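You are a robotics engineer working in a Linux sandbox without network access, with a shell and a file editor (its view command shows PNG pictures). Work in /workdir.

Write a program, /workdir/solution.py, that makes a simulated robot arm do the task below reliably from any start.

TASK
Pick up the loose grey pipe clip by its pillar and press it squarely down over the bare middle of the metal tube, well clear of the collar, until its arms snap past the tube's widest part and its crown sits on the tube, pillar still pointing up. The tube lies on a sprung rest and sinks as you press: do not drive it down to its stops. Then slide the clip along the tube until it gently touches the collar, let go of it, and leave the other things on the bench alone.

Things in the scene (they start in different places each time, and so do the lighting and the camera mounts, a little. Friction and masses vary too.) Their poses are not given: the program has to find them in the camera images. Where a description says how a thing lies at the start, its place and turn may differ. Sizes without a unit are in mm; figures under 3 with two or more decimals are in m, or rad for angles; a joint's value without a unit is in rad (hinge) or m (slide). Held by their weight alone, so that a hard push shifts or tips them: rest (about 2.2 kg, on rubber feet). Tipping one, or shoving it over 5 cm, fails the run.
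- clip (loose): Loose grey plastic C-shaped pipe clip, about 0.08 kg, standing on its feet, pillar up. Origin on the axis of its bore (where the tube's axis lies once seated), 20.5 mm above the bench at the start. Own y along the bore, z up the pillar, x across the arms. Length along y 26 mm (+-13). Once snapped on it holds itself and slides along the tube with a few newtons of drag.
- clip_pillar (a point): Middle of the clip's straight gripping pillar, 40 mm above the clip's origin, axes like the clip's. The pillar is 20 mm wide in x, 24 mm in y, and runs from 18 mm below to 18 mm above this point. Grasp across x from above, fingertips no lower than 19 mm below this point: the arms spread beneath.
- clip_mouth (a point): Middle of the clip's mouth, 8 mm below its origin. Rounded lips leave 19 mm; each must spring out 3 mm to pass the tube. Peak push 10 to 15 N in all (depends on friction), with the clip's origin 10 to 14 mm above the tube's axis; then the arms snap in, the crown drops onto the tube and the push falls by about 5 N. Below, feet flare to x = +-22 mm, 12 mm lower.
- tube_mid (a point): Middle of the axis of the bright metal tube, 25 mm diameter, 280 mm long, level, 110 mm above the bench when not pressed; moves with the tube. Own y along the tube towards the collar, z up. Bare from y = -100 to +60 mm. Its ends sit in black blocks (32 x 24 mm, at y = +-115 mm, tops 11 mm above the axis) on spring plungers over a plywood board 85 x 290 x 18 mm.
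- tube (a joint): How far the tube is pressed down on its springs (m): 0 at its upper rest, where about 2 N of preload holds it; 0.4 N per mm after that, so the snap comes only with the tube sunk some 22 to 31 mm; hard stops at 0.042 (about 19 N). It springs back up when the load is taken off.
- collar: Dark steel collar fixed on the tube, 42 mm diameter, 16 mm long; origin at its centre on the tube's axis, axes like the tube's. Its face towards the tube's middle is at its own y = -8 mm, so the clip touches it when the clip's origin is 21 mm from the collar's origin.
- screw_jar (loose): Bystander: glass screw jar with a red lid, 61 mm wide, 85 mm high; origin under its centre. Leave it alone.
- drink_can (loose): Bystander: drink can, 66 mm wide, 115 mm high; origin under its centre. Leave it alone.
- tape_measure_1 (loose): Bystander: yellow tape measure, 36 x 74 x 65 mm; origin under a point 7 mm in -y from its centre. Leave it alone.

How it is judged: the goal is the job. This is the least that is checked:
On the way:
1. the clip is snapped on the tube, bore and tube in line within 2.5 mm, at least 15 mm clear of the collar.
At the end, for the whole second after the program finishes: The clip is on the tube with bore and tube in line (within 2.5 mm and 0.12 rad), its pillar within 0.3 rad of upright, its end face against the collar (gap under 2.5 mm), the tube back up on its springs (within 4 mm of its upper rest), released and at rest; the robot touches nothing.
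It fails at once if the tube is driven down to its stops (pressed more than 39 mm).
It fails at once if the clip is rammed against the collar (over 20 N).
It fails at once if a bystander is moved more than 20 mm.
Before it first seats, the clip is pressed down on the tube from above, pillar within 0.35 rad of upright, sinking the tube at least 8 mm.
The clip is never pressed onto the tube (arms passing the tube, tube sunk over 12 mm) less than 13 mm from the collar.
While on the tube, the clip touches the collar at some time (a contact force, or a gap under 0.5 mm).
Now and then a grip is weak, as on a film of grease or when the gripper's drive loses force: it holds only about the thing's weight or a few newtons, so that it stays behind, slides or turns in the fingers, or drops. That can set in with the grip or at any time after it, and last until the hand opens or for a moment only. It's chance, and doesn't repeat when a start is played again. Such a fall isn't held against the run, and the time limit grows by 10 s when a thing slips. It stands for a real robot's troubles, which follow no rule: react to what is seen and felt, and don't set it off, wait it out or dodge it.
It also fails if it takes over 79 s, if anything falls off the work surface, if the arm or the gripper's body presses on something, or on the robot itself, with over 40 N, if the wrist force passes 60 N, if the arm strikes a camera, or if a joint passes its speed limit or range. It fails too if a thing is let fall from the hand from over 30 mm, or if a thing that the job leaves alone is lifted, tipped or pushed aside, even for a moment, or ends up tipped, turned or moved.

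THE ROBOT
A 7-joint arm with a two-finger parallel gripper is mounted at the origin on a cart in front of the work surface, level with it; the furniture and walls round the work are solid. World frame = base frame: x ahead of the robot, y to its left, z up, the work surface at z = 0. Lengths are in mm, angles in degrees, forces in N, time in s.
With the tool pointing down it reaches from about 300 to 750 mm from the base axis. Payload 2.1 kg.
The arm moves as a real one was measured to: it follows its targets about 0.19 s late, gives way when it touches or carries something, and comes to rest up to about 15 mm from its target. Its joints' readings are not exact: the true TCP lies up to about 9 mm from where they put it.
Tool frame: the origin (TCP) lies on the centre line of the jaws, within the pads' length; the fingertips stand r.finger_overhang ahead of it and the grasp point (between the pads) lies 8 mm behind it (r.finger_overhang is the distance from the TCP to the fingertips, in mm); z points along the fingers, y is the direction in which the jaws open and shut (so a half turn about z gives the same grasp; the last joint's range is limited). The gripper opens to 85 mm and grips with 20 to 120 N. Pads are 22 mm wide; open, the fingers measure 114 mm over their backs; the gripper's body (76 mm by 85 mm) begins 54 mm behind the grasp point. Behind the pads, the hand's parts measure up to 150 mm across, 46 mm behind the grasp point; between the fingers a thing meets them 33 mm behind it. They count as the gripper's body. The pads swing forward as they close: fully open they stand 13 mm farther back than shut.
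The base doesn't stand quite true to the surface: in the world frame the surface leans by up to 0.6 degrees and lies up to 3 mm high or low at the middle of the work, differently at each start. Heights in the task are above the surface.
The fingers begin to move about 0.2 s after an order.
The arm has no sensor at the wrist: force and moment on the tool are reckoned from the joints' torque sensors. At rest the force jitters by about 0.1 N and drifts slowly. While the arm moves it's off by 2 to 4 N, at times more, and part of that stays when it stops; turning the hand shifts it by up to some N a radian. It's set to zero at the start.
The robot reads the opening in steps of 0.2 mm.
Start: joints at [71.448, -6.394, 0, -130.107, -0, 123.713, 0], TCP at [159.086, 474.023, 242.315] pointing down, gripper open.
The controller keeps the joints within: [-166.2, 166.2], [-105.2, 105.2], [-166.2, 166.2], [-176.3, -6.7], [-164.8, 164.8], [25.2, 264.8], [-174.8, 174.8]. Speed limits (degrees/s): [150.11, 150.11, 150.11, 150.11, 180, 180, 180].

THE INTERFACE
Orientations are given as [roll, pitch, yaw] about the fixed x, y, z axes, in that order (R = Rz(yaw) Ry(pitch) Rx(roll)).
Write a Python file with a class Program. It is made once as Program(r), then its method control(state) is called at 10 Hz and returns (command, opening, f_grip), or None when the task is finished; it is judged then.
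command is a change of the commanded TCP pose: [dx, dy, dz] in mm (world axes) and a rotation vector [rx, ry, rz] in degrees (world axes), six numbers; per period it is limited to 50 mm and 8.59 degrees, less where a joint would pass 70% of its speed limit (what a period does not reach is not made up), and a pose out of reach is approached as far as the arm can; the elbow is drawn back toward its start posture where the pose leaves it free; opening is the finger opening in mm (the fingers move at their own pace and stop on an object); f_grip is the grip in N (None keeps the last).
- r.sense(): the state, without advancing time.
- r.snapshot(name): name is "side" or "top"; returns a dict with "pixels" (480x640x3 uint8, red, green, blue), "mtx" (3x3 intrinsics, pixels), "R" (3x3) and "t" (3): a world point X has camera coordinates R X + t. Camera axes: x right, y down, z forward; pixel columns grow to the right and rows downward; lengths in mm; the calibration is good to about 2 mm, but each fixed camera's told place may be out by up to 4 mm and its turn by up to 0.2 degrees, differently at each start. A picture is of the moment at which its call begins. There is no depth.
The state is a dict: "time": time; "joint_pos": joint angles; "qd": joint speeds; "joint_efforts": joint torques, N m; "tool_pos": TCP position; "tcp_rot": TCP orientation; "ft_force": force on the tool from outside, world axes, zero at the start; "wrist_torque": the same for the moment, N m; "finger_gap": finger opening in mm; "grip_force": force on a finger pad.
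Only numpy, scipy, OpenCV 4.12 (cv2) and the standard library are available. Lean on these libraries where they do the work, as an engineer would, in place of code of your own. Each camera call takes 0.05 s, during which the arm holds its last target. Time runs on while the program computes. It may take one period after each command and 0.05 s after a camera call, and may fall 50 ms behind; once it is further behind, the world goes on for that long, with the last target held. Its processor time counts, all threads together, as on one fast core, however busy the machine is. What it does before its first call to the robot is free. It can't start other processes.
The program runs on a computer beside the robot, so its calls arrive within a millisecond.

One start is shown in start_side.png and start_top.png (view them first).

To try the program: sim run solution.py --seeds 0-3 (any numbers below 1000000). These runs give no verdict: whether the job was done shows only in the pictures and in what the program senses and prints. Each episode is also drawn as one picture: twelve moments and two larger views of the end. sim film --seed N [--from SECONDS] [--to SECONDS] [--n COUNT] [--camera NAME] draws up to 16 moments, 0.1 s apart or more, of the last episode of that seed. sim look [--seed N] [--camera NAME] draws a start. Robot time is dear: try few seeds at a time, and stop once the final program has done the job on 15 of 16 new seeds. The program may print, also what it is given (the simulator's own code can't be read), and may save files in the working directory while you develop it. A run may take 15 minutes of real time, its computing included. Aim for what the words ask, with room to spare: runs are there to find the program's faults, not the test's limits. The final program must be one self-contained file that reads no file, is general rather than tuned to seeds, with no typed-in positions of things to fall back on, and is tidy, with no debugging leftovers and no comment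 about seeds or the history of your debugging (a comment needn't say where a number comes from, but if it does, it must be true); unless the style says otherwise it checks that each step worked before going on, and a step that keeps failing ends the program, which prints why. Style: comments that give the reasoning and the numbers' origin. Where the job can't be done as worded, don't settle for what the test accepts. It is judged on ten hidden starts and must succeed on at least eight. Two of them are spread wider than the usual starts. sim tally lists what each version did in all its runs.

View /workdir/start_side.png

View /workdir/start_top.png

```bash
cd /workdir; ls -la; sim --help; sim run --help; sim look --help; nproc; python3 -c "import cv2,scipy,numpy;print(cv2.__version__,scipy.__version__,numpy.__version__)"
```

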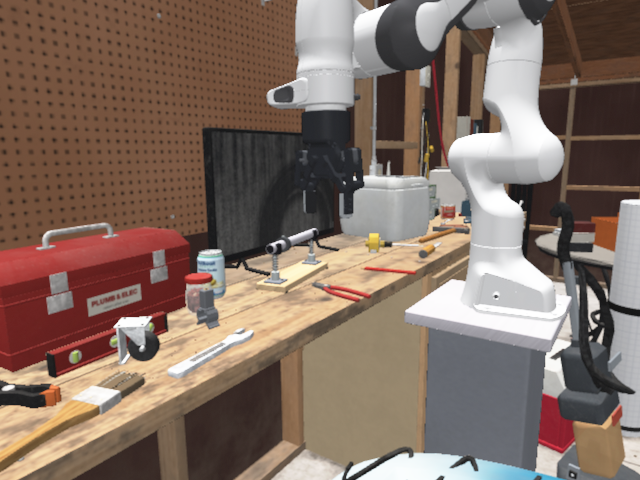

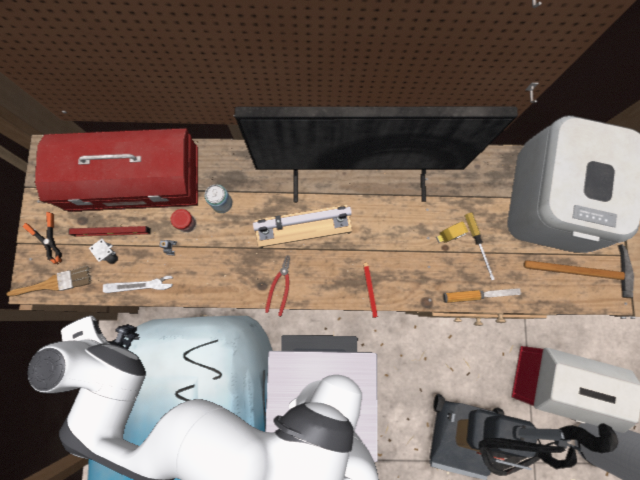

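```text
total 800
drwxr-xr-x  3 agent agent   4096 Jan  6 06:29 .
drwxr-xr-x 23 root  root    4096 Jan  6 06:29 ..
drwxr-xr-x  2 agent agent   4096 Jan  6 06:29 pics
-rw-r--r--  1 agent agent 386701 Jan  1  1970 start_side.png
-rw-r--r--  1 agent agent 417094 Jan  1  1970 start_top.png
usage: sim [-h] {run,look,film,tally} ...

positional arguments:
  {run,look,film,tally}

options:
  -h, --help            show this help message and exit
usage: sim run [-h] [--seeds SEEDS] [--film] program

positional arguments:
  program

options:
  -h, --help     show this help message and exit
  --seeds SEEDS
  --film
usage: sim look [-h] [--seed SEED] [--camera CAMERA]

options:
  -h, --help       show this help message and exit
  --seed SEED
  --camera CAMERA
4
4.12.0 1.16.1 2.3.5
```

```bash
cd /workdir; mkdir -p data; cat > grab.py <<'E'
import numpy as np, pickle, time, os
class Program:
    def __init__(s,r):
        s.r=r
        d={n:r.snapshot(n) for n in("side","top")}
        d['state']=r.sense()
        k=len(os.listdir('data'))
        pickle.dump(d,open('data/s%03d_%d.pkl'%(k,os.getpid()),'wb'))
        np.set_printoptions(precision=4,suppress=True)
        print(k,r.finger_overhang,[a for a in dir(r) if a[0]!='_'])
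        for n in("side","top"): print(n,d[n]['mtx'],d[n]['R'],d[n]['t'],-d[n]['R'].T@d[n]['t'],d[n].keys())
        print(d['state'])
    def control(s,st): return None
E
time sim run grab.py --seeds 0-1; ls data pics; sim look --seed 2; sim film --help; sim tally
```

```text
seed 0: ran (1.4 s)
  peaks (forces smoothed over 0.04 s; joint_speed as a share of its limit): {'wrist_N': 0.04, 'joint_speed': 0.0}
  printed:
    1 11.0 ['PlanningError', 'finger_overhang', 'sense', 'snapshot']
    side [[465.5599   0.     314.995 ]
     [  0.     465.5599 242.9889]
     [  0.       0.       1.    ]] [[-0.8194 -0.573  -0.0195]
     [-0.0955  0.1698 -0.9808]
     [ 0.5653 -0.8018 -0.1938]] [ 391.4579  136.2945 1092.2918] [-283.7096 1076.9386  353.0282] dict_keys(['pixels', 'mtx', 'R', 't'])
    top [[453.2268   0.     319.8358]
     [  0.     453.2268 233.4118]
     [  0.       0.       1.    ]] [[ 0.004  -1.     -0.003 ]
     [-0.9826 -0.0034 -0.1859]
     [ 0.1859  0.0037 -0.9826]] [  31.565   499.9803 1315.2744] [ 246.5761   28.3751 1385.3947] dict_keys(['pixels', 'mtx', 'R', 't'])
    {'time': 0.1, 'joint_pos': array([  71.4481,   -6.287 ,    0.    , -130.1339,    0.0002,  123.7227,
             -0.0001]), 'qd': array([ 0.1259,  0.0512,  0.0302,  0.0561,  0.1206, -0.1012, -0.0233]), 'joint_efforts': array([ -0.0609, -27.033 ,  -0.1359,  23.0692,   0.6492,   2.4237,
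             0.0118]), 'tool_pos': array([158.9822, 473.7229, 241.1842]), 'tcp_rot': array([-179.9999,    0.1241,   71.4481]), 'ft_force': array([ 0.0522, -0.0595,  0.0111]), 'wrist_torque': array([-0.0033, -0.0121, -0.0069]), 'grip_force': 0.0, 'finger_gap': 85.491}
seed 1: ran (1.4 s)
  peaks (forces smoothed over 0.04 s; joint_speed as a share of its limit): {'wrist_N': 0.03, 'joint_speed': 0.0}
  printed:
    0 11.0 ['PlanningError', 'finger_overhang', 'sense', 'snapshot']
    side [[465.5599   0.     314.995 ]
     [  0.     465.5599 242.9889]
     [  0.       0.       1.    ]] [[-0.8291 -0.5592 -0.0012]
     [-0.1206  0.1809 -0.9761]
     [ 0.546  -0.8091 -0.2174]] [ 388.5508  135.9326 1102.0131] [-263.1763 1084.2892  372.7433] dict_keys(['pixels', 'mtx', 'R', 't'])
    top [[453.2268   0.     319.8358]
     [  0.     453.2268 233.4118]
     [  0.       0.       1.    ]] [[-0.0191 -0.9998  0.0057]
     [-0.988   0.018  -0.1537]
     [ 0.1536 -0.0085 -0.9881]] [  22.5413  468.7835 1325.2891] [ 260.0176   25.3964 1381.4496] dict_keys(['pixels', 'mtx', 'R', 't'])
    {'time': 0.1, 'joint_pos': array([  71.4476,   -6.2855,   -0.0001, -130.1327,   -0.0003,  123.7228,
              0.0001]), 'qd': array([ 0.2567,  0.23  ,  0.0656,  0.0278, -0.0295,  0.0506,  0.0032]), 'joint_efforts': array([ -0.1776, -26.8829,  -0.3173,  23.2003,   0.7277,   2.4483,
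             0.0625]), 'tool_pos': array([158.9898, 473.7269, 241.1799]), 'tcp_rot': array([179.9998,   0.1245,  71.4476]), 'ft_force': array([ 0.0504, -0.0264,  0.0174]), 'wrist_torque': array([-0.0023,  0.0025, -0.0064]), 'grip_force': 0.0, 'finger_gap': 85.491}
2 run
data:
s000_869.pkl
s001_867.pkl

pics:
picture: /workdir/pics/look_1.png
usage: sim film [-h] [--seed SEED] [--from START] [--to STOP] [--n N]
                [--camera CAMERA]

options:
  -h, --help       show this help message and exit
  --seed SEED
  --from START
  --to STOP
  --n N
  --camera CAMERA
version 1, grab.py: 2 runs, on seeds 0-1; peak wrist force 0 N, highest fall 0 mm, largest shift of a thing to be left alone 0 mm
The program as it stands hasn't run.

real	0m14.834s
user	0m0.073s
sys	0m0.012s
```

```bash
cd /workdir; rm data/*; cat > grab.py <<'E'
import numpy as np, pickle
class Program:
    def __init__(s,r):
        d={n:r.snapshot(n) for n in("side","top")}
        d['state']=r.sense()
        k='%d'%(abs(d['top']['t'][0])*1e5)
        pickle.dump(d,open('data/k%s.pkl'%k,'wb'))
        print('KEY',k)
    def control(s,st): return None
E
cat > ren.py <<'E'
import sys,re,os,glob
seed=None
for l in sys.stdin:
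    print(l,end='')
    m=re.match(r'seed (\d+)',l)
    if m: seed=int(m.group(1))
    m=re.search(r'KEY (\d+)',l)
    if m:
        for f in glob.glob('data/k%s*.pkl'%m.group(1)): os.rename(f,f.replace('k'+m.group(1),'s%d'%seed))
E
sim run grab.py --seeds 0-15 | python3 ren.py | grep -c KEY; ls data
cat > mont.py <<'E'
import pickle,cv2,numpy as np
for n,(x0,x1,y0,y1) in dict(top=(120,520,150,330),side=(110,470,190,390)).items():
    ims=[]
    for s in range(16):
        d=pickle.load(open(f'data/s{s}.pkl','rb'))
        im=d[n]['pixels'][y0:y1,x0:x1,::-1].copy()
        im=cv2.resize(im,None,fx=1.5,fy=1.5,interpolation=cv2.INTER_CUBIC)
        cv2.putText(im,str(s),(5,20),0,.7,(0,255,0),2)
        ims.append(im)
    ims+= [ims[0]*0]*2
    cv2.imwrite(f'pics/m_{n}.png',np.vstack([np.hstack(ims[i:i+3]) for i in range(0,18,3)]))
E
python3 mont.py
```

View /workdir/pics/m_top.png

View /workdir/pics/m_side.png

```text
16
s0.pkl
s1.pkl
s10.pkl
s11.pkl
s12.pkl
s13.pkl
s14.pkl
s15.pkl
s2.pkl
s3.pkl
s4.pkl
s5.pkl
s6.pkl
s7.pkl
s8.pkl
s9.pkl
```

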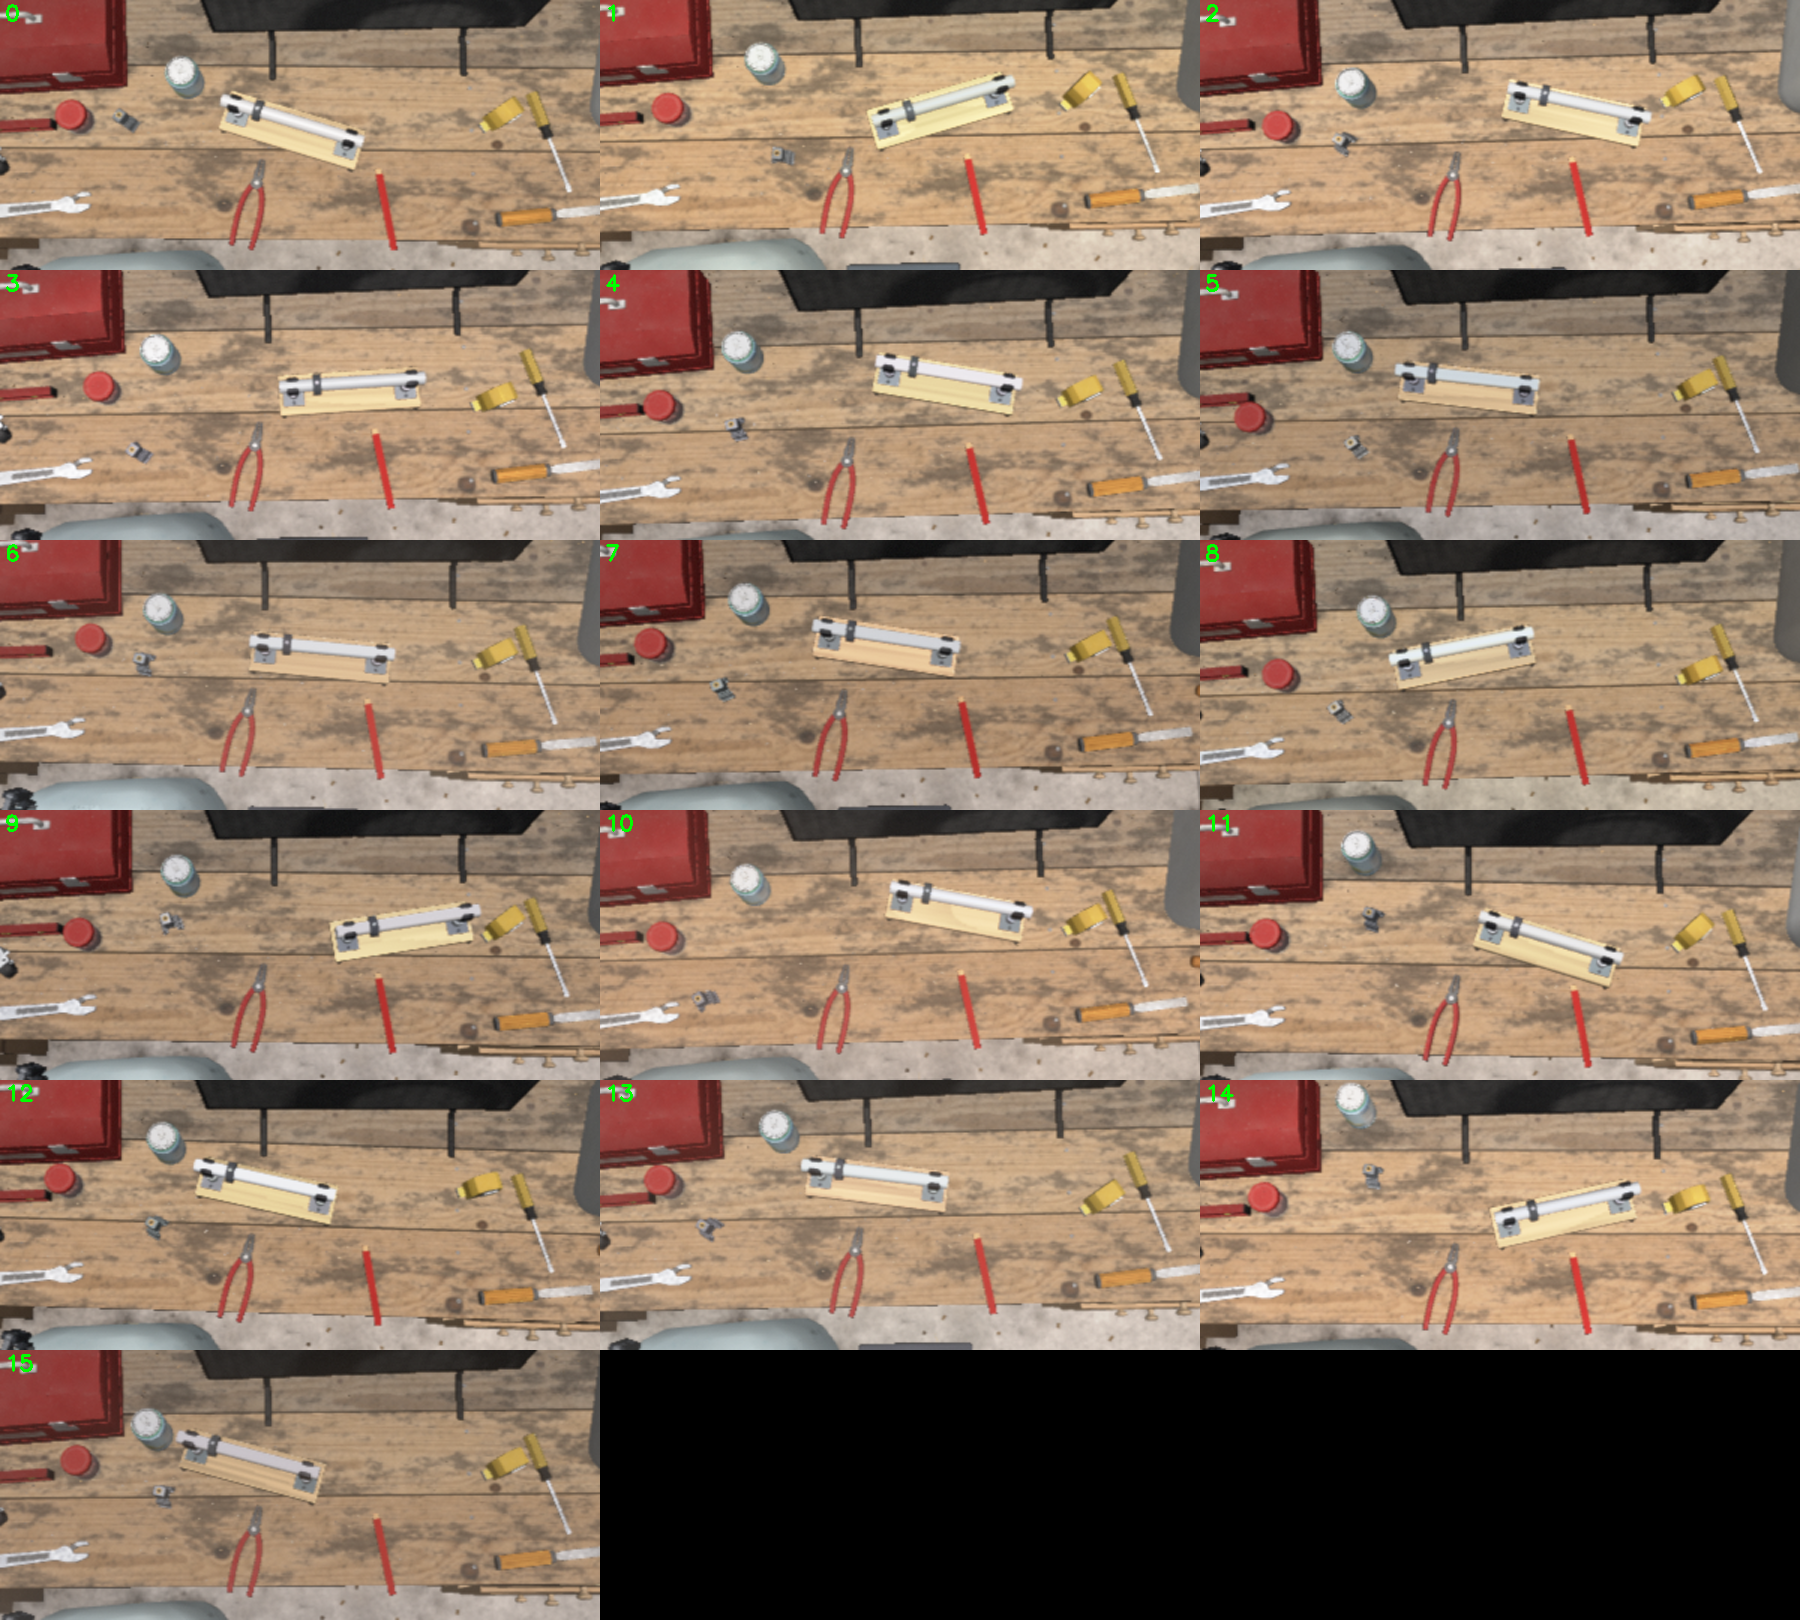

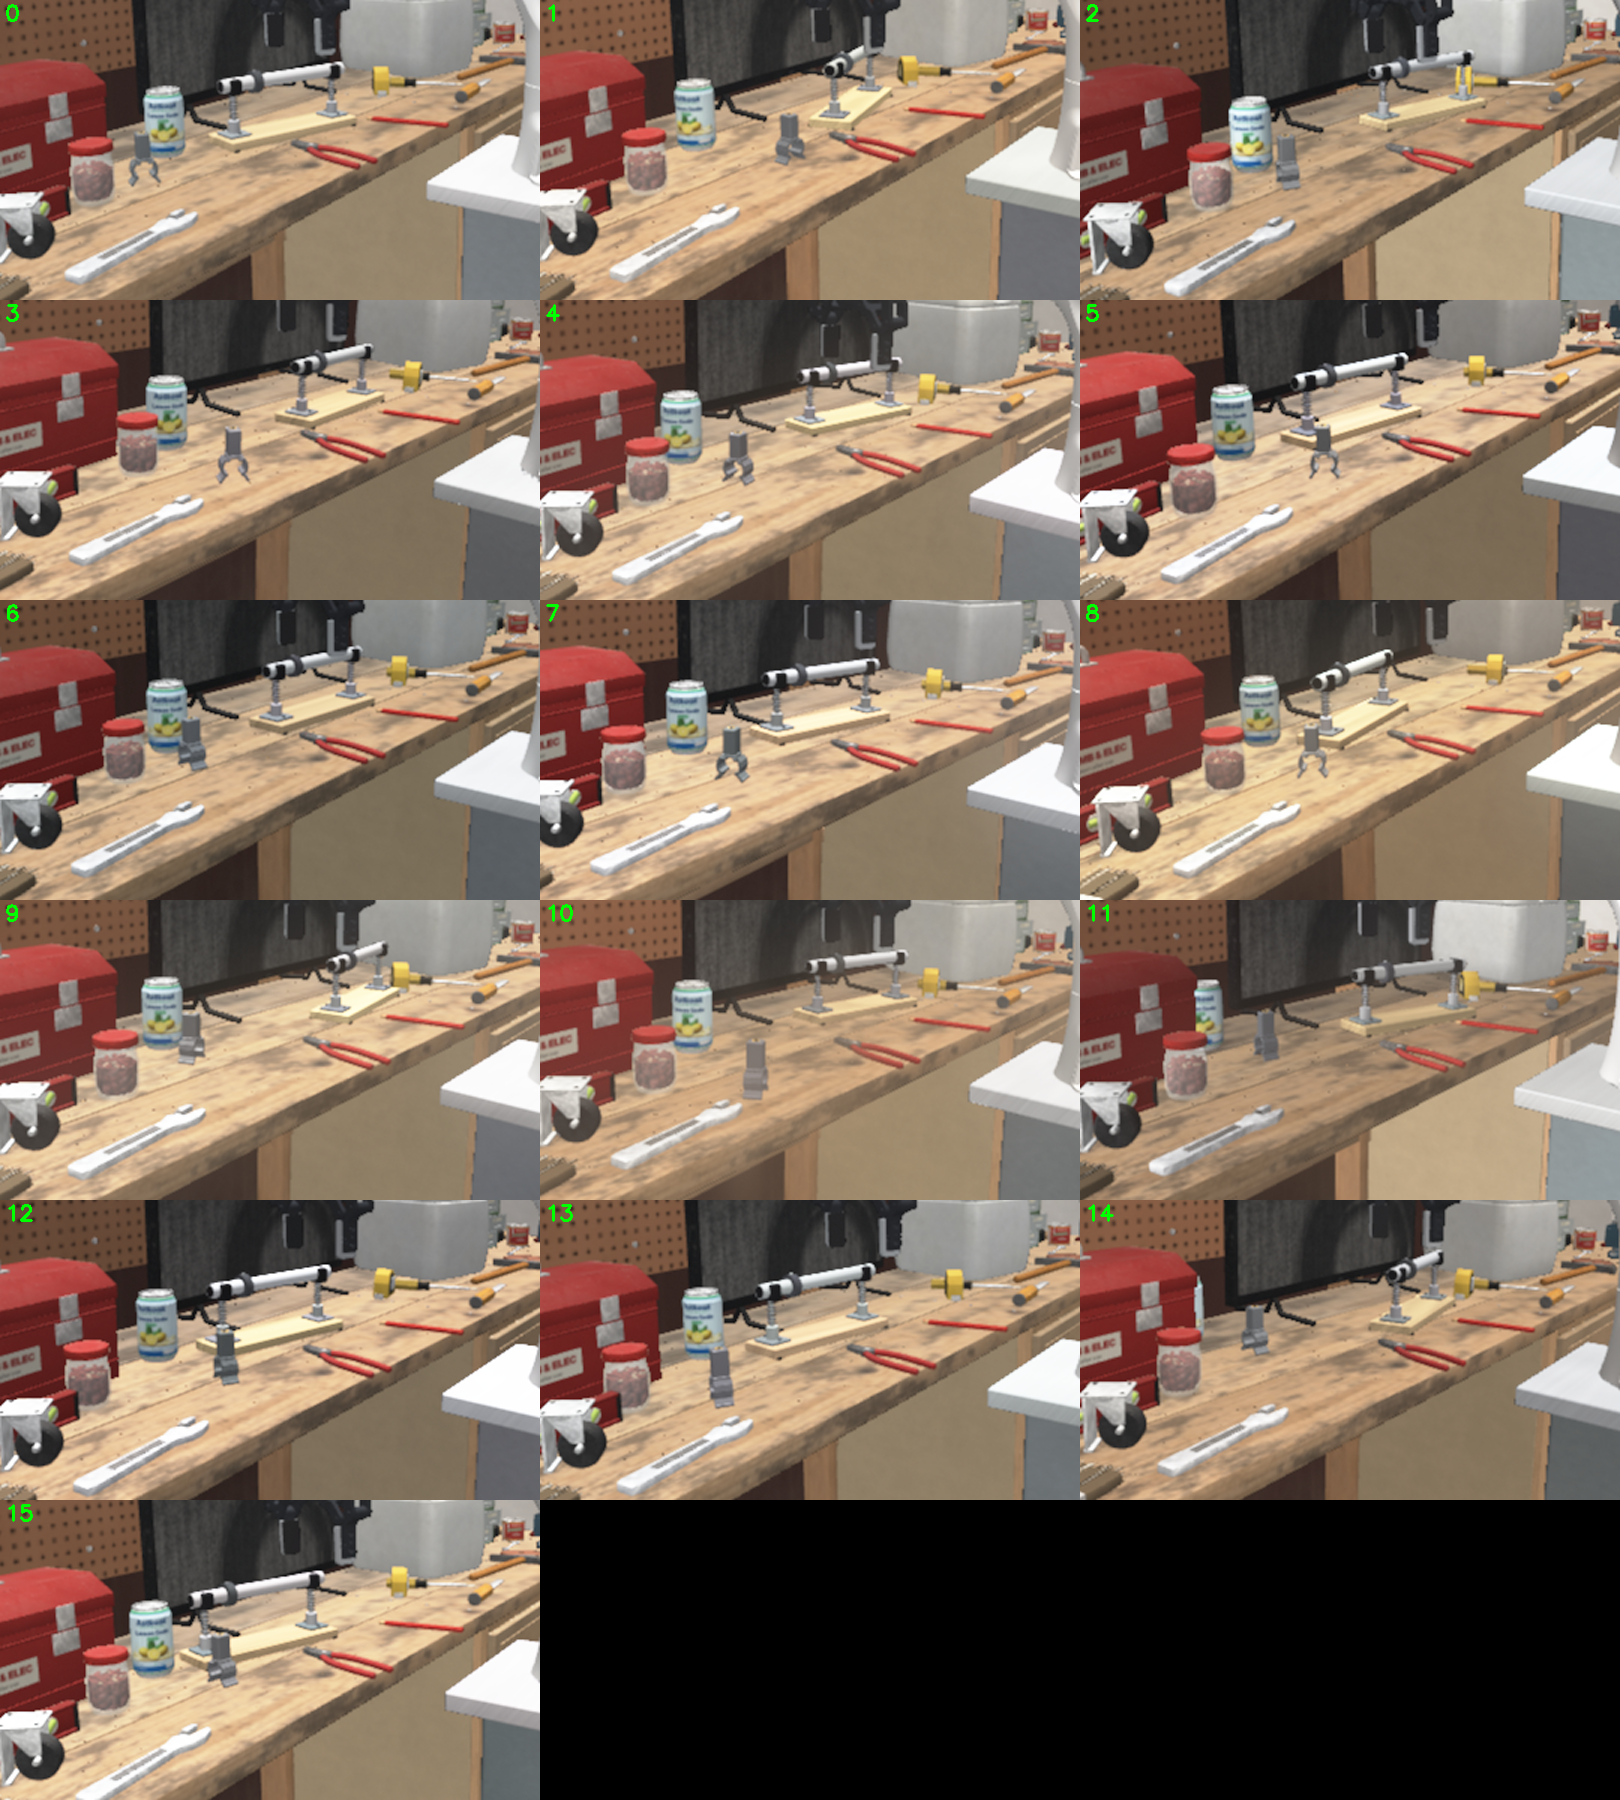

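```bash
cd /workdir; cat > mont2.py <<'E'
import pickle,cv2,numpy as np
top=[(124,120),(183,155),(143,143),(138,182),(137,160),(155,177),(143,122),(122,150),(138,172),(170,112),(105,190),(172,108),(155,147),(108,147),(173,96),(163,146)]
side=[(144,160),(250,140),(207,162),(233,155),(198,158),(244,152),(191,145),(191,153),(232,152),(192,140),(216,168),(187,135),(226,158),(181,178),(174,131),(222,160)]
ims=[]
for s in range(16):
    d=pickle.load(open(f'data/s{s}.pkl','rb'))
    row=[]
    for n,c,o,h,k in(('top',top,(120,150),14,9),('side',side,(110,190),25,5)):
        u,v=int(c[s][0]/1.5+o[0]),int(c[s][1]/1.5+o[1])
        im=d[n]['pixels'][v-h:v+h,u-h:u+h,::-1]
        row.append(cv2.resize(im,(250,250),interpolation=cv2.INTER_NEAREST))
    ims.append(np.hstack(row))
cv2.imwrite('pics/m.png',np.vstack([np.hstack(ims[i:i+4]) for i in range(0,16,4)]))
d=pickle.load(open('data/s7.pkl','rb'))
a=cv2.resize(d['top']['pixels'][170:250,250:380,::-1],None,fx=9,fy=9,interpolation=cv2.INTER_NEAREST)
b=cv2.resize(d['side']['pixels'][220:320,220:350,::-1],None,fx=9,fy=9,interpolation=cv2.INTER_NEAREST)
cv2.imwrite('pics/m2.png',np.vstack([a,b]))
E
python3 mont2.py
```

View /workdir/pics/m.png

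View /workdir/pics/m2.png

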